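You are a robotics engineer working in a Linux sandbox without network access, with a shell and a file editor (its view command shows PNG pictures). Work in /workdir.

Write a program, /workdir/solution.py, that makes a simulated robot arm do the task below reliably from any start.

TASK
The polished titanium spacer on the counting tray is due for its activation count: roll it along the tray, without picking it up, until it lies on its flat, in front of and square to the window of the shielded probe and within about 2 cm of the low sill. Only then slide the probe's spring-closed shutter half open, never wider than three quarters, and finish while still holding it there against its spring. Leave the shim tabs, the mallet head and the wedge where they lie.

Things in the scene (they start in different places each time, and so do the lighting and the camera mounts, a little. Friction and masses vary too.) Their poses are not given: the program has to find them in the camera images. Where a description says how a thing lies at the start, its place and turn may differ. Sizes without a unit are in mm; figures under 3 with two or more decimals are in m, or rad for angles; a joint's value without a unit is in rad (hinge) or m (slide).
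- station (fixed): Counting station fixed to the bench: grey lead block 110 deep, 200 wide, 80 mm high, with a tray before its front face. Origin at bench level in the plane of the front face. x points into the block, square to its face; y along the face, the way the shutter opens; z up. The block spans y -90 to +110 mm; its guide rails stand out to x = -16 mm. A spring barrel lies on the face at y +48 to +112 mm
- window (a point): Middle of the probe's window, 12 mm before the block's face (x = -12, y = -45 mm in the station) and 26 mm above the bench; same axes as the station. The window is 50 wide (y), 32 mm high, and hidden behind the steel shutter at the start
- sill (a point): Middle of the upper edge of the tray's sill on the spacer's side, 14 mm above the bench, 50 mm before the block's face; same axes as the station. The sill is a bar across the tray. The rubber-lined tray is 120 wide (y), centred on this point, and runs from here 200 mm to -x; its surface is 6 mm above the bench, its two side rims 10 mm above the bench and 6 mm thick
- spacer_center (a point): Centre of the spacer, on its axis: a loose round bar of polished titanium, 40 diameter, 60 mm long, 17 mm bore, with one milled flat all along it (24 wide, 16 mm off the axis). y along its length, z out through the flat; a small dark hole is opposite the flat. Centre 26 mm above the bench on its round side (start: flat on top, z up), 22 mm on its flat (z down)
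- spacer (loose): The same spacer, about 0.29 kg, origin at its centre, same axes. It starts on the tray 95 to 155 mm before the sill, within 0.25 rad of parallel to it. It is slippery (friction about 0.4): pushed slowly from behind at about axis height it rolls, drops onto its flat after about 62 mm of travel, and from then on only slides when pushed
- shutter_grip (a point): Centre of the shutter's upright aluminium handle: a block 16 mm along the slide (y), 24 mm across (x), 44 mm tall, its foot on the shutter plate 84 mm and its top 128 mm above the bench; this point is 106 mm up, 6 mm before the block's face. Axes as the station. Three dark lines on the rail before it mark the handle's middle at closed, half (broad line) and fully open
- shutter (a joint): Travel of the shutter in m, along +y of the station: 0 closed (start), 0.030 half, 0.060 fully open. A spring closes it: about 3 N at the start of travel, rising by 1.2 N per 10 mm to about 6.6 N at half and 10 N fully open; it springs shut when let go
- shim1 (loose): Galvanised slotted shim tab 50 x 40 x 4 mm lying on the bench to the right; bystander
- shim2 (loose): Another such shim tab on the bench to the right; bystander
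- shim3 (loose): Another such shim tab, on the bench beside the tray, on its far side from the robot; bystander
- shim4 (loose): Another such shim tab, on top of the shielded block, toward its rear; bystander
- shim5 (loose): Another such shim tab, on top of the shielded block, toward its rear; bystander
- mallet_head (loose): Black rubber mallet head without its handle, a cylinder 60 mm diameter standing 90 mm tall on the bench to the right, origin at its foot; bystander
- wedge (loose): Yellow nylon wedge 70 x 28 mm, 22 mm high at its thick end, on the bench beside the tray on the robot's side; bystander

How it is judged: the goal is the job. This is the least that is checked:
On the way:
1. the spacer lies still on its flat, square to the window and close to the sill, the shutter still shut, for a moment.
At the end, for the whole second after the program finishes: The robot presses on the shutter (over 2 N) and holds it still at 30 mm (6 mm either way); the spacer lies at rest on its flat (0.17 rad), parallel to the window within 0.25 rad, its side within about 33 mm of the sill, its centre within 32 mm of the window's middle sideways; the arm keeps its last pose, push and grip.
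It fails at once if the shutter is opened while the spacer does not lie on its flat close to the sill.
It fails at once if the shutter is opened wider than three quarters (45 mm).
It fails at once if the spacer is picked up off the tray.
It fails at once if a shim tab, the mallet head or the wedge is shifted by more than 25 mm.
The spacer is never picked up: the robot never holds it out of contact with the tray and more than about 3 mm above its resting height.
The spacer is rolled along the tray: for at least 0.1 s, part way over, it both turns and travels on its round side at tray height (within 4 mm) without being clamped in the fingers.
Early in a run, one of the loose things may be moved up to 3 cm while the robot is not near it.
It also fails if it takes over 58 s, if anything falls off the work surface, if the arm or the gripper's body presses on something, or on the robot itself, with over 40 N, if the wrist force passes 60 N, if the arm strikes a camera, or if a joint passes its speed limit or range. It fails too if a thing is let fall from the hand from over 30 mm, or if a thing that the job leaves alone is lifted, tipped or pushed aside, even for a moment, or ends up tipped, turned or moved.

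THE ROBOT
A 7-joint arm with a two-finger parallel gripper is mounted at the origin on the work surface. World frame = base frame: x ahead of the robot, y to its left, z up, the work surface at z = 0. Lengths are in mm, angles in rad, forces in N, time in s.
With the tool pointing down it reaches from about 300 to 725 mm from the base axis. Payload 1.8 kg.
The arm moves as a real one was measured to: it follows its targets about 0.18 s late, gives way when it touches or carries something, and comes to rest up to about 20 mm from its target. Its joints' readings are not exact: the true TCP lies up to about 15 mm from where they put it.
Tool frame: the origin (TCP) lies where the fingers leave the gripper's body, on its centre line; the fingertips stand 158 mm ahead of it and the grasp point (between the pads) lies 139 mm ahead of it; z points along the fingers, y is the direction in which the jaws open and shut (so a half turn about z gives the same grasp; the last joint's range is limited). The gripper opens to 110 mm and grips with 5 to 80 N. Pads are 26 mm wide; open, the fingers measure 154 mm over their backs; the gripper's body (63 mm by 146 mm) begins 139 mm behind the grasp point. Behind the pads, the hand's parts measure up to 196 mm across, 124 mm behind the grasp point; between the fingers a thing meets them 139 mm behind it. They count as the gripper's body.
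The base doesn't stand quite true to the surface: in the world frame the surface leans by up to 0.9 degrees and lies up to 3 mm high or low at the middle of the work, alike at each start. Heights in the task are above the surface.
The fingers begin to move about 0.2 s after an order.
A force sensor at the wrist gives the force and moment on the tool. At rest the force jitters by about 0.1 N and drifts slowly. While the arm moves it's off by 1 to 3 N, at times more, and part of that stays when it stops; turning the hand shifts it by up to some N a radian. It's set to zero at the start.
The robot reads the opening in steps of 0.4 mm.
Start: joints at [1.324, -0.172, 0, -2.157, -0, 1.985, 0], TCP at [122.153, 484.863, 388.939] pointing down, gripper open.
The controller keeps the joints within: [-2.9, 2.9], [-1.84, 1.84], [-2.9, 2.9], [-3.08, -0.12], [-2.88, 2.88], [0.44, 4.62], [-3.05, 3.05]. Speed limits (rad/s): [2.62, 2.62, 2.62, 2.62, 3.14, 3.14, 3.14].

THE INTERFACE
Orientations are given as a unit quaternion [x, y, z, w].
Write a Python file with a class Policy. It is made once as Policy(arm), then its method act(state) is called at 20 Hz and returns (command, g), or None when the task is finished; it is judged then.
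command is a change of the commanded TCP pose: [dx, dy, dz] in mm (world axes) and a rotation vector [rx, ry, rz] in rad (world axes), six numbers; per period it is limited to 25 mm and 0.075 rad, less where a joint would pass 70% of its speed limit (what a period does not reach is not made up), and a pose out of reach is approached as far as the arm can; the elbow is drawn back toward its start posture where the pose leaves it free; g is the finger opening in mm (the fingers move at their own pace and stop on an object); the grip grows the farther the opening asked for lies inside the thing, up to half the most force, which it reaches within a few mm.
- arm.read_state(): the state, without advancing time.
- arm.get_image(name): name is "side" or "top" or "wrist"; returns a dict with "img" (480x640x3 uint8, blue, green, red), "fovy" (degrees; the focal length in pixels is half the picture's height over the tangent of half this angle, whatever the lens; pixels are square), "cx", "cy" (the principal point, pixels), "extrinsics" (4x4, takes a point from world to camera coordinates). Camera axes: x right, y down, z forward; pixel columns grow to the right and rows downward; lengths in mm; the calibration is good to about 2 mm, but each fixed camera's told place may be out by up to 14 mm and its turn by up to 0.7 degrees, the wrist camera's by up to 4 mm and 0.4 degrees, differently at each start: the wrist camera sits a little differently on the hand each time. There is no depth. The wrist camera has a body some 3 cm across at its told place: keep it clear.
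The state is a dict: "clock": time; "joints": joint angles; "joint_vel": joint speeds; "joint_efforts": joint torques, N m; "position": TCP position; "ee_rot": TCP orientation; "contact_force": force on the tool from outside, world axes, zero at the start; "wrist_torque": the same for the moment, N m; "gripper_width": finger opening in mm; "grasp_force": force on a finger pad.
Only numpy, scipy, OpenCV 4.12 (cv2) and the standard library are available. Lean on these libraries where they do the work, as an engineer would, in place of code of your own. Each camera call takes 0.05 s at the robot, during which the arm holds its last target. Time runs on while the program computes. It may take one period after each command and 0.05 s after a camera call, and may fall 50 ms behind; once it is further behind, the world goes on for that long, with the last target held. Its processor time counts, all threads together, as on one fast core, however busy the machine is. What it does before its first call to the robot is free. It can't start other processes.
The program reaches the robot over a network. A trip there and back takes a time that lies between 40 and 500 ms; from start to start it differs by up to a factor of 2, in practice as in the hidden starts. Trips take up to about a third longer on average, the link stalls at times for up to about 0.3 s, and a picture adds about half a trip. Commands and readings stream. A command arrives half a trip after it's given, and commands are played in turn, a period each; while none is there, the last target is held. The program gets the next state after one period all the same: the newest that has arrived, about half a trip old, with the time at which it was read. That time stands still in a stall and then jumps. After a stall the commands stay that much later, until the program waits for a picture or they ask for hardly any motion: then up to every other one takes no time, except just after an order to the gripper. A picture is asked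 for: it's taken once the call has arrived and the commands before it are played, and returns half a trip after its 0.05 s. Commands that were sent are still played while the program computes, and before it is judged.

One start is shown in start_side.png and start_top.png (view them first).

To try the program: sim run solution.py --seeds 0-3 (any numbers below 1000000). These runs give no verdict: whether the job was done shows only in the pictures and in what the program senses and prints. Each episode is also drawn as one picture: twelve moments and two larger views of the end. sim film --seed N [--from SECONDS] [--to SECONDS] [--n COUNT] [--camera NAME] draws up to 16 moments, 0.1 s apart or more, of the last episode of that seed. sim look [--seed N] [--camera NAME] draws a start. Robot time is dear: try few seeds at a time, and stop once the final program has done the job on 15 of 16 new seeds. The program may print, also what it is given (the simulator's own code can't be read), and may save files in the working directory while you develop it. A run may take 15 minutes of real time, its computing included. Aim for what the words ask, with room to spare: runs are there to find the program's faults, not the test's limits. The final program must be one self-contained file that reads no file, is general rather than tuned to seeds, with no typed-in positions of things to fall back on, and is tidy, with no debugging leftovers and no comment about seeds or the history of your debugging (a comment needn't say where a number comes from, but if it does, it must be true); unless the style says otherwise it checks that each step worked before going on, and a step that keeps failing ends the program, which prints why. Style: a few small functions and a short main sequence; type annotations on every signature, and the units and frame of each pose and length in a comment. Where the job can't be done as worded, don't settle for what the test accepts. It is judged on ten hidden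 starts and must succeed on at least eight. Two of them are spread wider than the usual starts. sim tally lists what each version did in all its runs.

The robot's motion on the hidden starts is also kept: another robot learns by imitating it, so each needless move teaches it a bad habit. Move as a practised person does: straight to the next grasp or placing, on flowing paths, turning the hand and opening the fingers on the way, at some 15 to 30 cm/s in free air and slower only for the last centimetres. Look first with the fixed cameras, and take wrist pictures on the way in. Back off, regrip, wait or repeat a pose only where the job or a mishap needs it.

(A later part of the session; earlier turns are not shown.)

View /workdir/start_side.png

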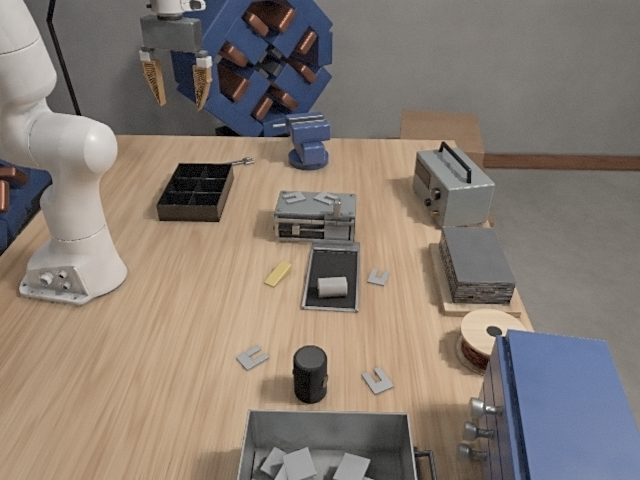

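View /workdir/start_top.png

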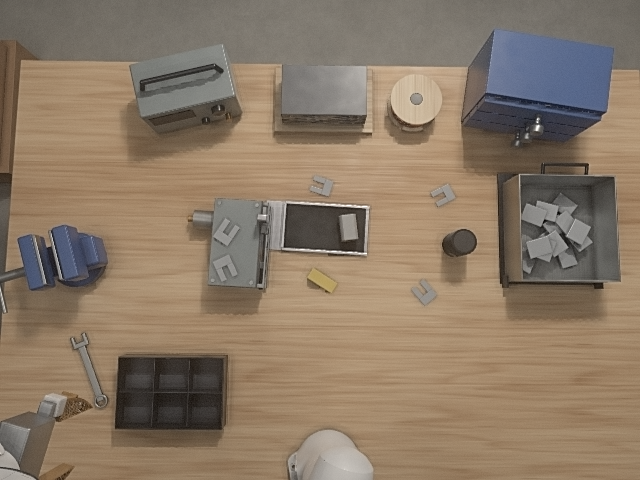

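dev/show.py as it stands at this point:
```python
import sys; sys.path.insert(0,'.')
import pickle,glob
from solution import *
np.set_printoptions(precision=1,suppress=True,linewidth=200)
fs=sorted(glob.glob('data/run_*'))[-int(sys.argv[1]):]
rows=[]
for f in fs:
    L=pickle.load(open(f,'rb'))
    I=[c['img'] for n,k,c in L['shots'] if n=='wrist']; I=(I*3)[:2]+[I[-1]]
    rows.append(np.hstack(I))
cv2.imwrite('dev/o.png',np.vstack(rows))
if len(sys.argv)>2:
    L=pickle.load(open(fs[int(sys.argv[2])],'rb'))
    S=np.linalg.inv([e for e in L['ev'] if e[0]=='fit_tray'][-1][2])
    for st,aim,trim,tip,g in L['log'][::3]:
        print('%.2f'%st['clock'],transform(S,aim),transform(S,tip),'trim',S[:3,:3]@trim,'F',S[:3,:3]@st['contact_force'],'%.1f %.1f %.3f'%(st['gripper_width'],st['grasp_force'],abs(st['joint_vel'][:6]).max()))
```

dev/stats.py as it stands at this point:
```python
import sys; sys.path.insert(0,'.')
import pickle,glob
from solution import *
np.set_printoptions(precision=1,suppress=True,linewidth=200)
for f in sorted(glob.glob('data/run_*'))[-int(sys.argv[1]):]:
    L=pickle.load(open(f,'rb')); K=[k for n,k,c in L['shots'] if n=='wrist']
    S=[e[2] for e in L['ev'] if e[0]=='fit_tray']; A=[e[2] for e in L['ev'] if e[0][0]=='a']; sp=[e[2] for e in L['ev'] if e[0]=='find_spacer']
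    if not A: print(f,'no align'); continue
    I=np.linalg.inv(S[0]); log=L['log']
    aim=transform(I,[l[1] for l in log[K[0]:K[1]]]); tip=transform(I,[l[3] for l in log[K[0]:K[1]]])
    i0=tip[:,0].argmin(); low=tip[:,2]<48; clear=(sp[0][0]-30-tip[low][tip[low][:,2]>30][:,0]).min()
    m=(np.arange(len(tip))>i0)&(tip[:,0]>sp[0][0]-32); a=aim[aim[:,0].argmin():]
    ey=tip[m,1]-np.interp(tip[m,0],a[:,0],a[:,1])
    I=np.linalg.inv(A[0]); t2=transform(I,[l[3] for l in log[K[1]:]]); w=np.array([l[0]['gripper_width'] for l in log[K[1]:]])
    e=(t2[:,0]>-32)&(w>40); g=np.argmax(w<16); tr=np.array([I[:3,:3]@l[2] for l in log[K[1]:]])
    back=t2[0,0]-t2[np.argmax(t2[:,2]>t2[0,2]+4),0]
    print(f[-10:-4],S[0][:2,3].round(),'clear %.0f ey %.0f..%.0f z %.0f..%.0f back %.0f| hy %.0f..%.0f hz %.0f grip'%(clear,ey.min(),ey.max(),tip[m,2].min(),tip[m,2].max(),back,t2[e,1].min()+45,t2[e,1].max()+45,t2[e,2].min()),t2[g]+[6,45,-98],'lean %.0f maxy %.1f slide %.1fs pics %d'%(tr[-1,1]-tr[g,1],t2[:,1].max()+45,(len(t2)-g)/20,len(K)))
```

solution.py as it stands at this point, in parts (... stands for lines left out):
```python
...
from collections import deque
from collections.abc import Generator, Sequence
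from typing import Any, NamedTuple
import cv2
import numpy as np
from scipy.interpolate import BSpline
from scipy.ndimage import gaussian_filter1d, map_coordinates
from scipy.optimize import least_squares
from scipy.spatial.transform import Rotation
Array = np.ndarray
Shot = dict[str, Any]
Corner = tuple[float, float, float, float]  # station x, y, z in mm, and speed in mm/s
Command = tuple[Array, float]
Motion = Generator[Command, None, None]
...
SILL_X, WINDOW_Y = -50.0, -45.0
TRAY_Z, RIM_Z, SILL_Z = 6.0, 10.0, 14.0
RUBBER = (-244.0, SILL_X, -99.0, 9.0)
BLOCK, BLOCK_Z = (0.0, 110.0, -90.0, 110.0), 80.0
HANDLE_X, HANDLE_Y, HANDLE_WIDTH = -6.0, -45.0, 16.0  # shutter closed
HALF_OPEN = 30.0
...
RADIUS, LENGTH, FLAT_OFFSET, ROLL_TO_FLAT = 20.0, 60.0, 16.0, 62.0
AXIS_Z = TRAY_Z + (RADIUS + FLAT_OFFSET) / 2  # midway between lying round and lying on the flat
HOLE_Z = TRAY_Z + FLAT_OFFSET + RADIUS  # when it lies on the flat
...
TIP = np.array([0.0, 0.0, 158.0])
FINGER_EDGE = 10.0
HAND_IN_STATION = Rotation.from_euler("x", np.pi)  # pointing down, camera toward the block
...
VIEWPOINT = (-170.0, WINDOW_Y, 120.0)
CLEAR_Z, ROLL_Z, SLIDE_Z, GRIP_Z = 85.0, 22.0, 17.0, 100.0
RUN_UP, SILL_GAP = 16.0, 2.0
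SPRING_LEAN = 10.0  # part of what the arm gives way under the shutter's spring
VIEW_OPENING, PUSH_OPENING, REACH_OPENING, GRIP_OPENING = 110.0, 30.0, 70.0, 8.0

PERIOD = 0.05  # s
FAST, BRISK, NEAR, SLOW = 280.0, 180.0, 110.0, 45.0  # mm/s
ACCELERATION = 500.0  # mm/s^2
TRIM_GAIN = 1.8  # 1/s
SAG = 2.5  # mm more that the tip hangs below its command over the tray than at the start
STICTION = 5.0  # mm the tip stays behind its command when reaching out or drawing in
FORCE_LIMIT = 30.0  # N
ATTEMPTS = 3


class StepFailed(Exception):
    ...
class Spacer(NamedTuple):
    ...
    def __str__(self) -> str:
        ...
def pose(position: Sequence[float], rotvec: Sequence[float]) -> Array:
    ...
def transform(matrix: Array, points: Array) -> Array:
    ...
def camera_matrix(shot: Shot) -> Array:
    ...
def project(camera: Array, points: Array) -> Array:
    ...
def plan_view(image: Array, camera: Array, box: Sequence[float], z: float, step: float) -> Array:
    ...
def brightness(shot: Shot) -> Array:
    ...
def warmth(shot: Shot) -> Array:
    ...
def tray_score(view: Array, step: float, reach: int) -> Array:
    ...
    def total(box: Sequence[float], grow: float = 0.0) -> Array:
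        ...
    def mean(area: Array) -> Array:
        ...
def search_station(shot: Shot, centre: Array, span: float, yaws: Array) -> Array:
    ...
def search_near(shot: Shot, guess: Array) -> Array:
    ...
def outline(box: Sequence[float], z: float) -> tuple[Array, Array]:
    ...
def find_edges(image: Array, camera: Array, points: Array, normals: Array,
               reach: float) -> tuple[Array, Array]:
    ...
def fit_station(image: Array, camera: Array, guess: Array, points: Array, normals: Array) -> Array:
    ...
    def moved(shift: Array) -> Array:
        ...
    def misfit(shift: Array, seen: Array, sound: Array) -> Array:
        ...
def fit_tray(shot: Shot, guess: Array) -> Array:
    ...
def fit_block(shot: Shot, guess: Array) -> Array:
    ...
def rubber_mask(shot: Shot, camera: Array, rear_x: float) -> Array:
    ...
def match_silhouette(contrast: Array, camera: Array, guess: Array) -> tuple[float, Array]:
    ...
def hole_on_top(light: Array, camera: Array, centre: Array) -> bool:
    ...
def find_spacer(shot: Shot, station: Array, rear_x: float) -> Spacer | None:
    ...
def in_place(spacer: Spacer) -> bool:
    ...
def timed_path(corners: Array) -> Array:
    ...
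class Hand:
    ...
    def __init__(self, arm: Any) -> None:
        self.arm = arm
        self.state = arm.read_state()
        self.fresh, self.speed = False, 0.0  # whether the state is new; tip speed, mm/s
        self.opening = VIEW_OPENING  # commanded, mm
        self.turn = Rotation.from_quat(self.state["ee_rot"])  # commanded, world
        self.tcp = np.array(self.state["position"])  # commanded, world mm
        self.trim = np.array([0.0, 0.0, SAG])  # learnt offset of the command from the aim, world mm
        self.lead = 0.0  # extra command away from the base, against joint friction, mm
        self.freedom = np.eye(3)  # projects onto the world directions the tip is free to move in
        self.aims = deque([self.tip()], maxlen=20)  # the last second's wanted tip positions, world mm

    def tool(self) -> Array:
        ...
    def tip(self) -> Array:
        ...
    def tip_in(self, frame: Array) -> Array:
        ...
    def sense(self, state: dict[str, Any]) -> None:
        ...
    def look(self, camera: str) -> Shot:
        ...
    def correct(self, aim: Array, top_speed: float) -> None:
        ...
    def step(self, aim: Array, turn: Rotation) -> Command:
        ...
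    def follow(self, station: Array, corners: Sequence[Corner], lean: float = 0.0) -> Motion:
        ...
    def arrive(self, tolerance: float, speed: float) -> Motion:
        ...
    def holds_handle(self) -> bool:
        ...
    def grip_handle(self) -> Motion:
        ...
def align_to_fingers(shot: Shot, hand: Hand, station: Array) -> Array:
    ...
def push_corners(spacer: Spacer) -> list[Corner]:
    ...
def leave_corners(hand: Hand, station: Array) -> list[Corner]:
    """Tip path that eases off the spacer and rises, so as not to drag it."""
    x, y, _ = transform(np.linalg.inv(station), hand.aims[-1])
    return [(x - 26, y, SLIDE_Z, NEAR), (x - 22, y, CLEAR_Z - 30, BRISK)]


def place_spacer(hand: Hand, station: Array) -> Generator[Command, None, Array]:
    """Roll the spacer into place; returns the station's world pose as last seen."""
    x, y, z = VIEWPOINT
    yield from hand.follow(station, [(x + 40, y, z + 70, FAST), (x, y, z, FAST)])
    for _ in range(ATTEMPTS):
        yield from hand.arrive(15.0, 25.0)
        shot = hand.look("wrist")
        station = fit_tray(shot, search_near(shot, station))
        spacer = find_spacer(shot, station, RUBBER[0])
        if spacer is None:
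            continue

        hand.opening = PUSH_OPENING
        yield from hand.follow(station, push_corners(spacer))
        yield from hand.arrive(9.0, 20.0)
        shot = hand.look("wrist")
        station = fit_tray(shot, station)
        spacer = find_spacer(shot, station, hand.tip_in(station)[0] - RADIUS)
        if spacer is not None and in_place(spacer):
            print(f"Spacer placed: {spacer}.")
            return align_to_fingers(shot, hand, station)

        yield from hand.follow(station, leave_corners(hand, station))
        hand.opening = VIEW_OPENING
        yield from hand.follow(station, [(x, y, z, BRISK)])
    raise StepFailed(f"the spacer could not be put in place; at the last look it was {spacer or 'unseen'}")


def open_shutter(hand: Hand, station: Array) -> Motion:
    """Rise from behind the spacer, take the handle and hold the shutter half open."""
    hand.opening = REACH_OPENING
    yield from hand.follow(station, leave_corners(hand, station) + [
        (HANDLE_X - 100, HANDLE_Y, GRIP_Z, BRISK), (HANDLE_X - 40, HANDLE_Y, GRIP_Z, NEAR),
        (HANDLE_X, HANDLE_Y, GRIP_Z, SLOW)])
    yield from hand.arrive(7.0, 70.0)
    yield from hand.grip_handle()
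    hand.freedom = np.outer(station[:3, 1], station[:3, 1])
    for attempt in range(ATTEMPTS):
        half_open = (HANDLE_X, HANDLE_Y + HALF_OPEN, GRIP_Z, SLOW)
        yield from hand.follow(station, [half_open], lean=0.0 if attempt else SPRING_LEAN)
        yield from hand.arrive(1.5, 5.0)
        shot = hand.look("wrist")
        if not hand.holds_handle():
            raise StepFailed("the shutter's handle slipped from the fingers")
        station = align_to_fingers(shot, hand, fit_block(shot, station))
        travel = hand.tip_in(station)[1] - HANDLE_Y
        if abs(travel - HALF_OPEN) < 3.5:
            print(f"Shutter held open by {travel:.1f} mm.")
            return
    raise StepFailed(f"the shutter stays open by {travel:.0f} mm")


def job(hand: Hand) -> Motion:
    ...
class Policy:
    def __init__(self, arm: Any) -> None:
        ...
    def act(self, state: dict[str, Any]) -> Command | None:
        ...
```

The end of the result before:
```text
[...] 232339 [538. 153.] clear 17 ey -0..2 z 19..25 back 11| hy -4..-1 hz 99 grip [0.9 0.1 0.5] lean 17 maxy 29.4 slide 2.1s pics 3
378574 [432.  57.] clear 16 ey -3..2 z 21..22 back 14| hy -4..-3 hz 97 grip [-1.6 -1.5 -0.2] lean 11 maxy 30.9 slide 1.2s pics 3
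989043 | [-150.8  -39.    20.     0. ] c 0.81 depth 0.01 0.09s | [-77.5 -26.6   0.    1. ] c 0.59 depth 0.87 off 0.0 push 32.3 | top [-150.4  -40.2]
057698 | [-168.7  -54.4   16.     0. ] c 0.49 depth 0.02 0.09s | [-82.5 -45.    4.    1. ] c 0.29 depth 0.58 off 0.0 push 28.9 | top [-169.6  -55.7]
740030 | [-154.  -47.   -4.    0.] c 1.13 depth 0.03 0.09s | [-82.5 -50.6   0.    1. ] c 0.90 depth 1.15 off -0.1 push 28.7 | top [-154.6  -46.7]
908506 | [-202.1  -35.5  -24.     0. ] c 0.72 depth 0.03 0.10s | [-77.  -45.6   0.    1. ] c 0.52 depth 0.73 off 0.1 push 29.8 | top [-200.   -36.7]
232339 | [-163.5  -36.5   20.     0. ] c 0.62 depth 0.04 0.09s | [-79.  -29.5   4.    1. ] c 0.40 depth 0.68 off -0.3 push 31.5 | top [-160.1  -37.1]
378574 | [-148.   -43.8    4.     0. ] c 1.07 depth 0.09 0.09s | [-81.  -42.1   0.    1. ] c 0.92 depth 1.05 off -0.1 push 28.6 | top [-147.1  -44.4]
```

```bash
cd /workdir; python3 dev/show.py 6 2 | tail -42 | head -30; echo;  python3 dev/show.py 6 3 | tail -38 | head -26
```

```text
8.03 [-126.6  -45.6   48.6] [-112.4  -44.6   14.7] trim [ 5.2 -4.1 -2.5] F [-0.  -2.1 -0.5] 68.4 0.0 0.087
8.18 [-118.2  -45.6   73.3] [-119.7  -47.1   20.3] trim [ 5.1 -4.  -2.5] F [-1.8 -0.9 -0.8] 69.9 0.0 0.165
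8.32 [-102.   -45.6   93.8] [-119.4  -47.7   38.1] trim [ 5.1 -4.  -2.5] F [-1.6 -2.3 -1.1] 69.9 0.0 0.406
8.47 [-79.  -45.6  99.9] [-108.8  -48.6   65.2] trim [ 5.1 -4.  -2.5] F [-0.9 -2.5 -1. ] 69.9 0.0 0.424
8.62 [-58.6 -45.6 100. ] [-91.2 -49.4  88.8] trim [ 5.1 -4.  -2.5] F [-1.  -1.5  2.3] 69.9 0.0 0.240
8.78 [-41.9 -45.6 100. ] [-68.  -49.3  97.7] trim [ 5.1 -4.  -2.5] F [ 0.2 -1.4  0.8] 69.9 0.0 0.175
8.93 [-28.4 -45.6 100. ] [-46.4 -47.6  96.6] trim [ 5.1 -4.  -2.5] F [-0.3 -2.3 -1.2] 69.9 0.0 0.127
9.07 [-17.6 -45.6 100. ] [-30.3 -48.   94.5] trim [ 5.1 -4.  -2.5] F [-1.  -1.5  0.3] 69.9 0.0 0.098
9.22 [ -9.1 -45.6 100. ] [-18.4 -49.8  92.8] trim [ 5.4 -3.  -0.7] F [-0.6 -1.5 -0.7] 69.9 0.0 0.075
9.38 [ -6.  -45.6 100. ] [ -8.7 -50.8  92.4] trim [ 5.4 -1.7  1.4] F [-0.6 -2.2  0.6] 69.9 0.0 0.069
9.53 [ -6.  -45.6 100. ] [ -0.7 -51.2  93.5] trim [ 5.4 -1.7  1.4] F [ 0.4 -1.  -0.3] 69.9 0.0 0.055
9.68 [ -6.  -45.6 100. ] [  2.4 -51.7  94.3] trim [ 4.7 -1.2  1.9] F [-0.7 -1.5 -0.1] 69.9 0.0 0.006
9.82 [ -6.  -45.6 100. ] [  2.4 -51.8  94.4] trim [2.8 0.4 3.4] F [-1.1 -1.9 -0.1] 69.9 0.0 0.002
9.97 [ -6.  -45.6 100. ] [  2.4 -51.7  94.4] trim [1.  2.  4.9] F [-1.  -1.6 -0.2] 69.9 0.0 0.007
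10.12 [ -6.  -45.6 100. ] [  2.  -51.2  94.2] trim [-0.9  3.5  6.4] F [-0.6 -1.4 -0.2] 69.9 0.0 0.011
10.28 [ -6.  -45.6 100. ] [  0.6 -50.8  94.2] trim [-2.8  4.9  8. ] F [-0.5 -1.9 -0. ] 69.9 0.0 0.021
10.43 [ -6.  -45.6 100. ] [ -1.2 -50.3  95.2] trim [-4.3  6.2  9.4] F [-0.6 -1.6 -0.4] 69.9 0.0 0.033
10.57 [ -6.  -45.6 100. ] [ -2.9 -49.9  97.3] trim [-4.6  6.6  9.8] F [-0.9 -1.5 -0.3] 69.9 0.0 0.037
10.72 [ -6.  -45.6 100. ] [ -4.1 -49.5  99.5] trim [-4.6  6.6  9.8] F [-1.  -1.7 -0.1] 69.9 0.0 0.026
10.88 [ -6.  -45.6 100. ] [ -4.4 -49.6 100.6] trim [-4.6  6.6  9.8] F [-1.  -1.9 -0.3] 44.2 0.0 0.005
11.03 [ -6.  -43.2 100. ] [ -4.7 -46.3 100.3] trim [-4.6  8.   9.8] F [ 1.1 -4.9 -5.3] 14.0 40.0 0.003
11.18 [ -6.  -36.4 100. ] [ -4.7 -46.3 100.3] trim [-4.6 10.1  9.8] F [ 0.9 -4.9 -4.9] 14.0 40.0 0.002
11.32 [ -6.  -29.7 100. ] [ -4.8 -43.3 100.3] trim [-4.6 12.   9.8] F [ 1.5 -6.5 -6.5] 14.0 40.0 0.120
11.47 [ -6.  -22.9 100. ] [ -4.7 -35.3 100.3] trim [-4.6 13.8  9.8] F [ 1.8 -7.5 -8. ] 14.0 40.0 0.180
11.62 [ -6.  -16.4 100. ] [ -4.7 -27.4 100.3] trim [-4.6 15.7  9.8] F [ 2.4 -8.3 -8.5] 14.0 40.0 0.181
11.78 [ -6.  -15.6 100. ] [ -4.5 -20.1 100.4] trim [-4.6 16.9  9.8] F [ 2.3 -8.7 -8.7] 14.0 40.0 0.173
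11.93 [ -6.  -15.6 100. ] [ -4.5 -13.7 100.4] trim [-4.6 16.9  9.8] F [ 2.6 -9.2 -9.8] 14.0 40.0 0.122
12.07 [ -6.  -15.6 100. ] [ -4.4 -10.7 100.5] trim [-4.6 16.1  9.8] F [  2.6  -9.2 -10.2] 14.0 40.0 0.041
12.22 [ -6.  -15.6 100. ] [ -4.4 -10.2 100.5] trim [-4.6 14.6  9.8] F [ 2.8 -9.1 -9.7] 14.0 40.0 0.002
12.38 [ -6.  -15.6 100. ] [ -4.4 -10.2 100.5] trim [-4.6 13.2  9.8] F [ 2.7 -8.9 -9.5] 14.0 40.0 0.002

11.43 [-28.2 -43.9 100. ] [-40.1 -40.4  99.2] trim [ 9.5  3.4 -0.2] F [ 0.7 -1.2  0.5] 69.9 0.0 0.193
11.58 [-17.5 -43.9 100. ] [-24.1 -40.3  95.3] trim [ 9.5  3.4 -0.2] F [ 0.6 -0.3 -0.3] 69.9 0.0 0.187
11.73 [ -9.1 -43.9 100. ] [-12.3 -41.3  93.9] trim [9.6 2.6 1.3] F [ 0.6 -0.3 -0.4] 69.9 0.0 0.163
11.88 [ -6.  -43.9 100. ] [ -2.8 -42.1  94.7] trim [9.2 2.1 2.9] F [-0.4 -0.6 -0.4] 69.9 0.0 0.149
12.03 [ -6.  -43.9 100. ] [  4.8 -43.   96.6] trim [9.2 2.1 2.9] F [ 0.3 -0.7 -0.7] 69.9 0.0 0.111
12.18 [ -6.  -43.9 100. ] [  7.7 -44.1  97.9] trim [8.4 2.2 3.1] F [ 0.1 -0.4  0.3] 69.9 0.0 0.037
12.33 [ -6.  -43.9 100. ] [  7.9 -44.5  98.1] trim [6.2 2.6 3.6] F [-0.3 -0.3  0. ] 69.9 0.0 0.003
12.48 [ -6.  -43.9 100. ] [  7.8 -44.4  98. ] trim [3.9 3.  4.1] F [ 0.1 -0.1  0.1] 69.9 0.0 0.003
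12.63 [ -6.  -43.9 100. ] [  7.  -44.7  98. ] trim [1.6 3.4 4.6] F [-0.2 -0.2 -0.1] 69.9 0.0 0.016
12.78 [ -6.  -43.9 100. ] [  5.2 -45.5  98. ] trim [-0.6  3.9  5.2] F [ 0.1 -0.3  0.1] 69.9 0.0 0.020
12.93 [ -6.  -43.9 100. ] [  3.3 -46.4  97.9] trim [-3.   4.6  5.7] F [ 0.  -0.2  0.6] 69.9 0.0 0.018
13.08 [ -6.  -43.9 100. ] [  1.7 -47.1  97.9] trim [-5.2  5.4  6.3] F [-0.3 -0.2  0.6] 69.9 0.0 0.017
13.23 [ -6.  -43.9 100. ] [  0.1 -47.7  97.9] trim [-6.9  6.4  6.9] F [-0.4 -0.2  0.2] 69.9 0.0 0.011
13.38 [ -6.  -43.9 100. ] [ -1.4 -48.4  97.8] trim [-7.9  7.1  7.3] F [-0.2 -0.4  0.1] 69.9 0.0 0.009
13.53 [ -6.  -43.9 100. ] [ -2.5 -48.8  97.8] trim [-7.9  7.1  7.3] F [-0.2 -0.4  0.1] 69.9 0.0 0.005
13.68 [ -6.  -43.9 100. ] [ -3.  -49.   97.8] trim [-7.9  7.1  7.3] F [-0.1 -0.3  0.3] 58.6 0.0 0.001
13.83 [ -6.  -43.2 100. ] [ -3.7 -43.1  97.3] trim [-7.9  7.7  7.3] F [ 0.4 -1.8 -8.6] 14.0 40.0 0.035
13.98 [ -6.  -36.9 100. ] [ -3.7 -43.4  97.3] trim [-7.9  9.7  7.3] F [ 2.  -2.9 -5.4] 14.0 39.9 0.002
14.13 [ -6.  -30.2 100. ] [ -3.8 -43.2  97.2] trim [-7.9 11.6  7.3] F [ 3.8 -4.2 -5. ] 14.0 39.9 0.154
14.28 [ -6.  -23.4 100. ] [ -3.7 -38.4  97.3] trim [-7.9 13.2  7.3] F [ 3.9 -5.1 -6.1] 14.0 40.0 0.229
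14.43 [ -6.  -16.7 100. ] [ -3.6 -31.3  97.3] trim [-7.9 15.   7.3] F [ 4.1 -5.9 -6. ] 14.0 40.0 0.228
14.58 [ -6.  -13.9 100. ] [ -3.5 -24.3  97.3] trim [-7.9 17.2  7.3] F [ 4.2 -7.  -6.7] 14.0 40.0 0.215
14.73 [ -6.  -13.9 100. ] [ -3.4 -17.6  97.4] trim [-7.9 17.2  7.3] F [ 4.4 -6.7 -6.4] 14.0 40.0 0.179
14.88 [ -6.  -13.9 100. ] [ -3.4 -13.3  97.4] trim [-7.9 17.1  7.3] F [ 4.6 -6.8 -7.2] 14.0 40.0 0.071
15.03 [ -6.  -13.9 100. ] [ -3.3 -12.4  97.4] trim [-7.9 16.7  7.3] F [ 5.  -7.  -6.8] 14.0 40.0 0.007
15.18 [ -6.  -13.9 100. ] [ -3.3 -12.4  97.4] trim [-7.9 16.3  7.3] F [ 5.1 -7.  -6.8] 14.0 40.0 0.001
```

```bash
cd /workdir; python3 - <<'E'
s=open('solution.py').read()
def R(a,b):
    global s
    assert a in s,a
    s=s.replace(a,b)
R("SAG = 2.5  # mm more that the tip hangs below its command over the tray than at the start","FREE_TRIM = (0.0, 0.0, 2.5)  # world mm added to the command for the arm's sag in free air")
R("np.array([0.0, 0.0, SAG])","np.array(FREE_TRIM)")
R('''        yield from hand.arrive(9.0, 20.0)
''','''        yield from hand.arrive(9.0, 20.0)
        hand.trim = np.array(FREE_TRIM)  # the next move is free of the spacer's drag
''')
R("hand.arrive(7.0, 70.0)","hand.arrive(9.0, 70.0)")
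R("(x - 26, y, SLIDE_Z, NEAR), (x - 22,","(x - 22, y, SLIDE_Z, NEAR), (x - 18,")
open('solution.py','w').write(s)
E
cat solution.py dev/tail.py > dev/dbg.py; sim run dev/dbg.py --seeds 8,13,101,22 | grep -e ran -e Spacer -e Shutter -e Stop; python3 dev/stats.py 4
```

```text
seed 8: ran (12.63 s, 0.32 s of it while the program computed)
    Spacer placed: on its flat, 13 mm from the sill, -6 mm off the window's middle, turned 0.00 rad.
    Shutter held open by 30.7 mm.
seed 13: ran (15.62 s, 0.28 s of it while the program computed)
    Spacer placed: on its flat, 7 mm from the sill, -1 mm off the window's middle, turned 0.00 rad.
    Shutter held open by 29.1 mm.
seed 101: ran (15.52 s, 0.33 s of it while the program computed)
    Spacer placed: on its flat, 15 mm from the sill, 2 mm off the window's middle, turned 0.00 rad.
    Shutter held open by 30.9 mm.
seed 22: ran (14.87 s, 0.35 s of it while the program computed)
    Spacer placed: on its flat, 12 mm from the sill, 9 mm off the window's middle, turned 0.00 rad.
    Shutter held open by 30.9 mm.
722502 [426. 178.] clear 16 ey -1..3 z 20..25 back 9| hy -3..0 hz 97 grip [ 1.6 -1.3 -0.3] lean 11 maxy 29.6 slide 1.2s pics 3
611196 [556.  -5.] clear 15 ey -1..3 z 19..24 back 7| hy -4..-1 hz 97 grip [ 3.9 -1.5  1.9] lean 13 maxy 29.0 slide 1.8s pics 3
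554491 [561.  29.] clear 16 ey -1..1 z 19..24 back 9| hy -2..-2 hz 98 grip [ 5.3 -2.3  0.1] lean 13 maxy 28.9 slide 1.8s pics 3
219594 [607. 179.] clear 16 ey -4..4 z 18..25 back 8| hy -2..1 hz 97 grip [5.1 0.5 1.1] lean 14 maxy 29.0 slide 1.9s pics 3
```

```bash
cd /workdir; sim run solution.py --seeds 300-307 | grep -v -e printed -e drawn
```

```text
seed 300: ran (12.68 s, 0.33 s of it while the program computed)
  peaks (forces smoothed over 0.04 s; joint_speed as a share of its limit): {'wrist_N': 9.21, 'joint_speed': 0.26}
    Spacer placed: on its flat, 7 mm from the sill, 8 mm off the window's middle, turned 0.00 rad.
    Shutter held open by 28.2 mm.
seed 301: ran (12.79 s, 0.33 s of it while the program computed)
  peaks (forces smoothed over 0.04 s; joint_speed as a share of its limit): {'wrist_N': 7.22, 'joint_speed': 0.29}
    Spacer placed: on its flat, 9 mm from the sill, -6 mm off the window's middle, turned 0.00 rad.
    Shutter held open by 29.1 mm.
seed 302: ran (13.88 s, 0.34 s of it while the program computed)
  peaks (forces smoothed over 0.04 s; joint_speed as a share of its limit): {'wrist_N': 8.9, 'joint_speed': 0.24}
    Spacer placed: on its flat, 14 mm from the sill, -0 mm off the window's middle, turned 0.00 rad.
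    Shutter held open by 29.3 mm.
seed 303: ran (13.52 s, 0.33 s of it while the program computed)
  peaks (forces smoothed over 0.04 s; joint_speed as a share of its limit): {'wrist_N': 8.97, 'joint_speed': 0.27}
    Spacer placed: on its flat, 9 mm from the sill, 0 mm off the window's middle, turned 0.00 rad.
    Shutter held open by 28.7 mm.
seed 304: ran (15.59 s, 0.33 s of it while the program computed)
  peaks (forces smoothed over 0.04 s; joint_speed as a share of its limit): {'wrist_N': 9.11, 'joint_speed': 0.28}
    Spacer placed: on its flat, -1 mm from the sill, -2 mm off the window's middle, turned 0.00 rad.
    Shutter held open by 31.0 mm.
seed 305: ran (14.99 s, 0.33 s of it while the program computed)
  peaks (forces smoothed over 0.04 s; joint_speed as a share of its limit): {'wrist_N': 7.95, 'joint_speed': 0.23}
    Spacer placed: on its flat, 11 mm from the sill, 6 mm off the window's middle, turned 0.04 rad.
    Shutter held open by 30.0 mm.
seed 306: ran (12.71 s, 0.33 s of it while the program computed)
  peaks (forces smoothed over 0.04 s; joint_speed as a share of its limit): {'wrist_N': 8.01, 'joint_speed': 0.32}
    Spacer placed: on its flat, 11 mm from the sill, -7 mm off the window's middle, turned 0.00 rad.
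    Shutter held open by 29.5 mm.
seed 307: ran (14.13 s, 0.34 s of it while the program computed)
  peaks (forces smoothed over 0.04 s; joint_speed as a share of its limit): {'wrist_N': 8.46, 'joint_speed': 0.3}
    Spacer placed: on its flat, 8 mm from the sill, 1 mm off the window's middle, turned 0.04 rad.
    Shutter held open by 29.2 mm.
8 run
```

```bash
cd /workdir; sim run solution.py --seeds 308-315 | grep -v -e printed -e drawn; sim tally | tail -1; sim film --seed 304 --from 6.5 --to 14 --n 16 --camera wrist; sed -n '/^# Plan/,/^ATTEMPTS/p;/the job$/,$p' solution.py
```

View /workdir/pics/part_4_304.png

```text
seed 308: ran (13.81 s, 0.34 s of it while the program computed)
  peaks (forces smoothed over 0.04 s; joint_speed as a share of its limit): {'wrist_N': 9.82, 'joint_speed': 0.26}
    Spacer placed: on its flat, 6 mm from the sill, -1 mm off the window's middle, turned 0.00 rad.
    Shutter held open by 32.2 mm.
seed 309: ran (13.61 s, 0.34 s of it while the program computed)
  peaks (forces smoothed over 0.04 s; joint_speed as a share of its limit): {'wrist_N': 9.35, 'joint_speed': 0.28}
    Spacer placed: on its flat, 11 mm from the sill, -3 mm off the window's middle, turned 0.00 rad.
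    Shutter held open by 29.4 mm.
seed 310: ran (14.44 s, 0.3 s of it while the program computed)
  peaks (forces smoothed over 0.04 s; joint_speed as a share of its limit): {'wrist_N': 8.36, 'joint_speed': 0.25}
    Spacer placed: on its flat, 6 mm from the sill, 8 mm off the window's middle, turned 0.00 rad.
    Shutter held open by 30.5 mm.
seed 311: ran (15.04 s, 0.33 s of it while the program computed)
  peaks (forces smoothed over 0.04 s; joint_speed as a share of its limit): {'wrist_N': 8.11, 'joint_speed': 0.28}
    Spacer placed: on its flat, 11 mm from the sill, -1 mm off the window's middle, turned 0.00 rad.
    Shutter held open by 28.0 mm.
seed 312: ran (13.73 s, 0.33 s of it while the program computed)
  peaks (forces smoothed over 0.04 s; joint_speed as a share of its limit): {'wrist_N': 9.09, 'joint_speed': 0.19}
    Spacer placed: on its flat, 6 mm from the sill, 1 mm off the window's middle, turned 0.00 rad.
    Shutter held open by 29.7 mm.
seed 313: ran (13.7 s, 0.33 s of it while the program computed)
  peaks (forces smoothed over 0.04 s; joint_speed as a share of its limit): {'wrist_N': 8.78, 'joint_speed': 0.25}
    Spacer placed: on its flat, 5 mm from the sill, -1 mm off the window's middle, turned 0.00 rad.
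    Shutter held open by 30.2 mm.
seed 314: ran (14.34 s, 0.33 s of it while the program computed)
  peaks (forces smoothed over 0.04 s; joint_speed as a share of its limit): {'wrist_N': 9.4, 'joint_speed': 0.28}
    Spacer placed: on its flat, 9 mm from the sill, -3 mm off the window's middle, turned 0.00 rad.
    Shutter held open by 31.9 mm.
seed 315: ran (12.49 s, 0.33 s of it while the program computed)
  peaks (forces smoothed over 0.04 s; joint_speed as a share of its limit): {'wrist_N': 8.69, 'joint_speed': 0.27}
    Spacer placed: on its flat, 11 mm from the sill, 11 mm off the window's middle, turned 0.04 rad.
    Shutter held open by 29.7 mm.
8 run
version 17, solution.py as it stands: 16 runs, on seeds 300-315; peak wrist force 10 N, highest fall 0 mm, largest shift of a thing to be left alone 0 mm
picture: /workdir/pics/part_4_304.png
# Plan: tip positions and heights in the station frame, finger openings; all mm.
VIEWPOINT = (-170.0, WINDOW_Y, 120.0)
CLEAR_Z, ROLL_Z, SLIDE_Z, GRIP_Z = 85.0, 22.0, 17.0, 100.0
RUN_UP, SILL_GAP = 16.0, 2.0
SPRING_LEAN = 10.0  # part of what the arm gives way under the shutter's spring
VIEW_OPENING, PUSH_OPENING, REACH_OPENING, GRIP_OPENING = 110.0, 30.0, 70.0, 8.0

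PERIOD = 0.05  # s
FAST, BRISK, NEAR, SLOW = 280.0, 180.0, 110.0, 45.0  # mm/s
ACCELERATION = 500.0  # mm/s^2
TRIM_GAIN = 1.8  # 1/s
FREE_TRIM = (0.0, 0.0, 2.5)  # world mm added to the command for the arm's sag in free air
STICTION = 5.0  # mm the tip stays behind its command when reaching out or drawing in
FORCE_LIMIT = 30.0  # N
ATTEMPTS = 3
# ---------------------------------------------------------------- the job

def push_corners(spacer: Spacer) -> list[Corner]:
    """Tip path down behind the spacer and along the tray to the sill.

    The spacer rolls the way it faces, the hand behind the middle of its rear side so that no
    finger slips off its end. Once on its flat it is squared and steered toward the window,
    the fingers sinking a little so that their friction keeps it from tipping.
    """
    behind = RADIUS + FINGER_EDGE
    start_x, end_x = spacer.x - behind - RUN_UP, SILL_X - SILL_GAP - RADIUS - behind
    room = max(end_x + behind - spacer.x, 0.0)
    roll = 0.0 if spacer.on_flat else min(ROLL_TO_FLAT, room)
    play = (RUBBER[3] - RUBBER[2] - LENGTH) / 2
    drop_y = np.clip(spacer.y + roll * np.sin(spacer.yaw), WINDOW_Y - play, WINDOW_Y + play)
    steer = 0.35 * (room - roll)
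    end_y = drop_y + np.clip(WINDOW_Y - drop_y, -steer, steer)
    skew = RADIUS * np.sin(spacer.yaw)
    start_y = spacer.y - skew
    return [(start_x, start_y, CLEAR_Z, BRISK), (start_x, start_y, ROLL_Z + 22, NEAR),
            (start_x, start_y, ROLL_Z, SLOW), (start_x + RUN_UP, start_y, ROLL_Z, SLOW),
            (end_x - room + roll, drop_y - skew / 2, ROLL_Z, SLOW), (end_x, end_y, SLIDE_Z, SLOW)]


def leave_corners(hand: Hand, station: Array) -> list[Corner]:
    """Tip path that eases off the spacer and rises, so as not to drag it."""
    x, y, _ = transform(np.linalg.inv(station), hand.aims[-1])
    return [(x - 22, y, SLIDE_Z, NEAR), (x - 18, y, CLEAR_Z - 30, BRISK)]


def place_spacer(hand: Hand, station: Array) -> Generator[Command, None, Array]:
    """Roll the spacer into place; returns the station's world pose as last seen."""
    x, y, z = VIEWPOINT
    yield from hand.follow(station, [(x + 40, y, z + 70, FAST), (x, y, z, FAST)])
    for _ in range(ATTEMPTS):
        yield from hand.arrive(15.0, 25.0)
        shot = hand.look("wrist")
        station = fit_tray(shot, search_near(shot, station))
        spacer = find_spacer(shot, station, RUBBER[0])
        if spacer is None:
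            continue

        hand.opening = PUSH_OPENING
        yield from hand.follow(station, push_corners(spacer))
        yield from hand.arrive(9.0, 20.0)
        hand.trim = np.array(FREE_TRIM)  # the next move is free of the spacer's drag
        shot = hand.look("wrist")
        station = fit_tray(shot, station)
        spacer = find_spacer(shot, station, hand.tip_in(station)[0] - RADIUS)
        if spacer is not None and in_place(spacer):
            print(f"Spacer placed: {spacer}.")
            return align_to_fingers(shot, hand, station)

        yield from hand.follow(station, leave_corners(hand, station))
        hand.opening = VIEW_OPENING
        yield from hand.follow(station, [(x, y, z, BRISK)])
    raise StepFailed(f"the spacer could not be put in place; at the last look it was {spacer or 'unseen'}")


def open_shutter(hand: Hand, station: Array) -> Motion:
    """Rise from behind the spacer, take the handle and hold the shutter half open."""
    hand.opening = REACH_OPENING
    yield from hand.follow(station, leave_corners(hand, station) + [
        (HANDLE_X - 100, HANDLE_Y, GRIP_Z, BRISK), (HANDLE_X - 40, HANDLE_Y, GRIP_Z, NEAR),
        (HANDLE_X, HANDLE_Y, GRIP_Z, SLOW)])
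    yield from hand.arrive(9.0, 70.0)
    yield from hand.grip_handle()
    hand.freedom = np.outer(station[:3, 1], station[:3, 1])
    for attempt in range(ATTEMPTS):
        half_open = (HANDLE_X, HANDLE_Y + HALF_OPEN, GRIP_Z, SLOW)
        yield from hand.follow(station, [half_open], lean=0.0 if attempt else SPRING_LEAN)
        yield from hand.arrive(1.5, 5.0)
        shot = hand.look("wrist")
        if not hand.holds_handle():
            raise StepFailed("the shutter's handle slipped from the fingers")
        station = align_to_fingers(shot, hand, fit_block(shot, station))
        travel = hand.tip_in(station)[1] - HANDLE_Y
        if abs(travel - HALF_OPEN) < 3.5:
            print(f"Shutter held open by {travel:.1f} mm.")
            return
    raise StepFailed(f"the shutter stays open by {travel:.0f} mm")


def job(hand: Hand) -> Motion:
    """Find the station anywhere on the bench ahead, place the spacer, open the shutter."""
    yaws = np.linspace(0, 2 * np.pi, 64, endpoint=False)
    station = search_station(hand.look("top"), np.array([500.0, 0.0, 0.0]), 340.0, yaws)
    station = yield from place_spacer(hand, station)
    yield from open_shutter(hand, station)


class Policy:
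    def __init__(self, arm: Any) -> None:
        self.hand = Hand(arm)
        self.commands = job(self.hand)

    def act(self, state: dict[str, Any]) -> Command | None:
        self.hand.sense(state)
        try:
            return next(self.commands, None)
        except StepFailed as failure:
            print(f"Stopped: {failure}.")
            return None
```

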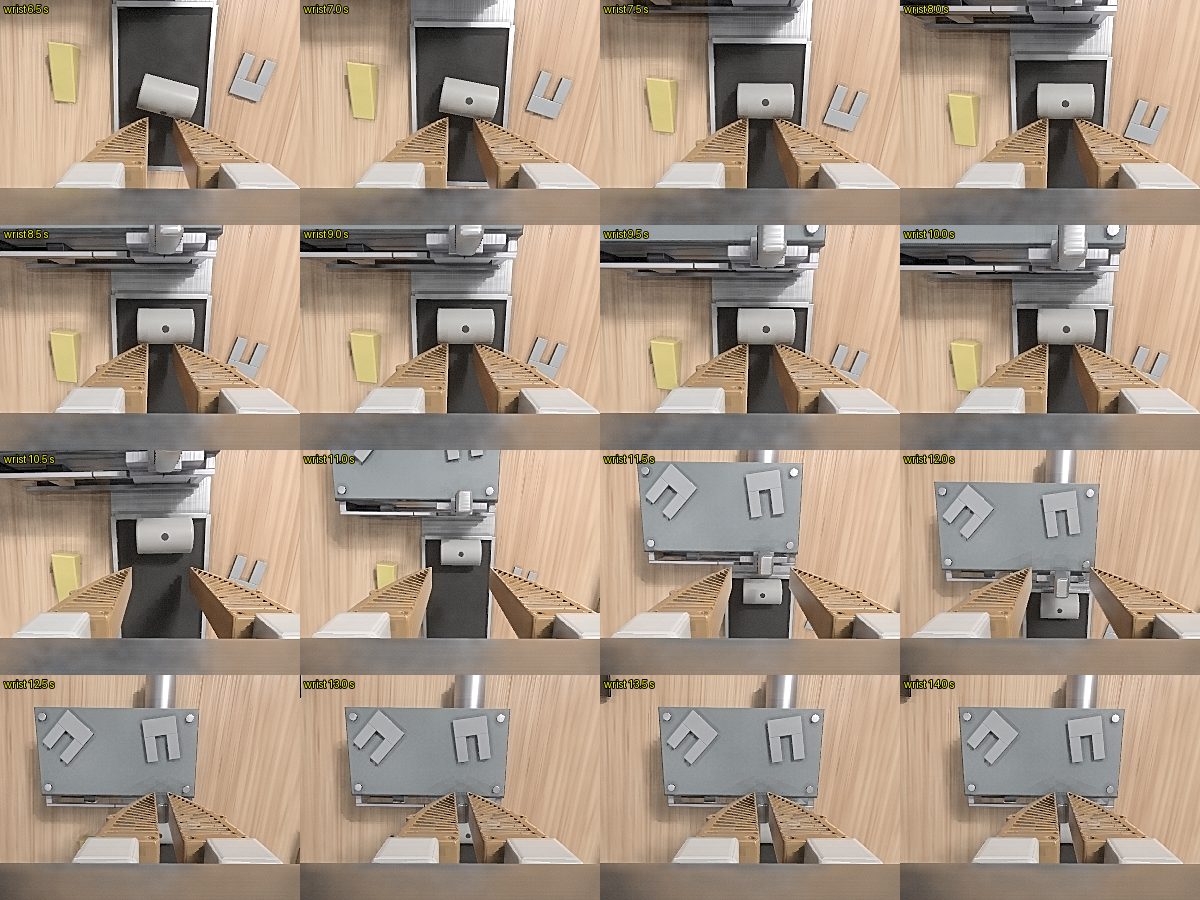

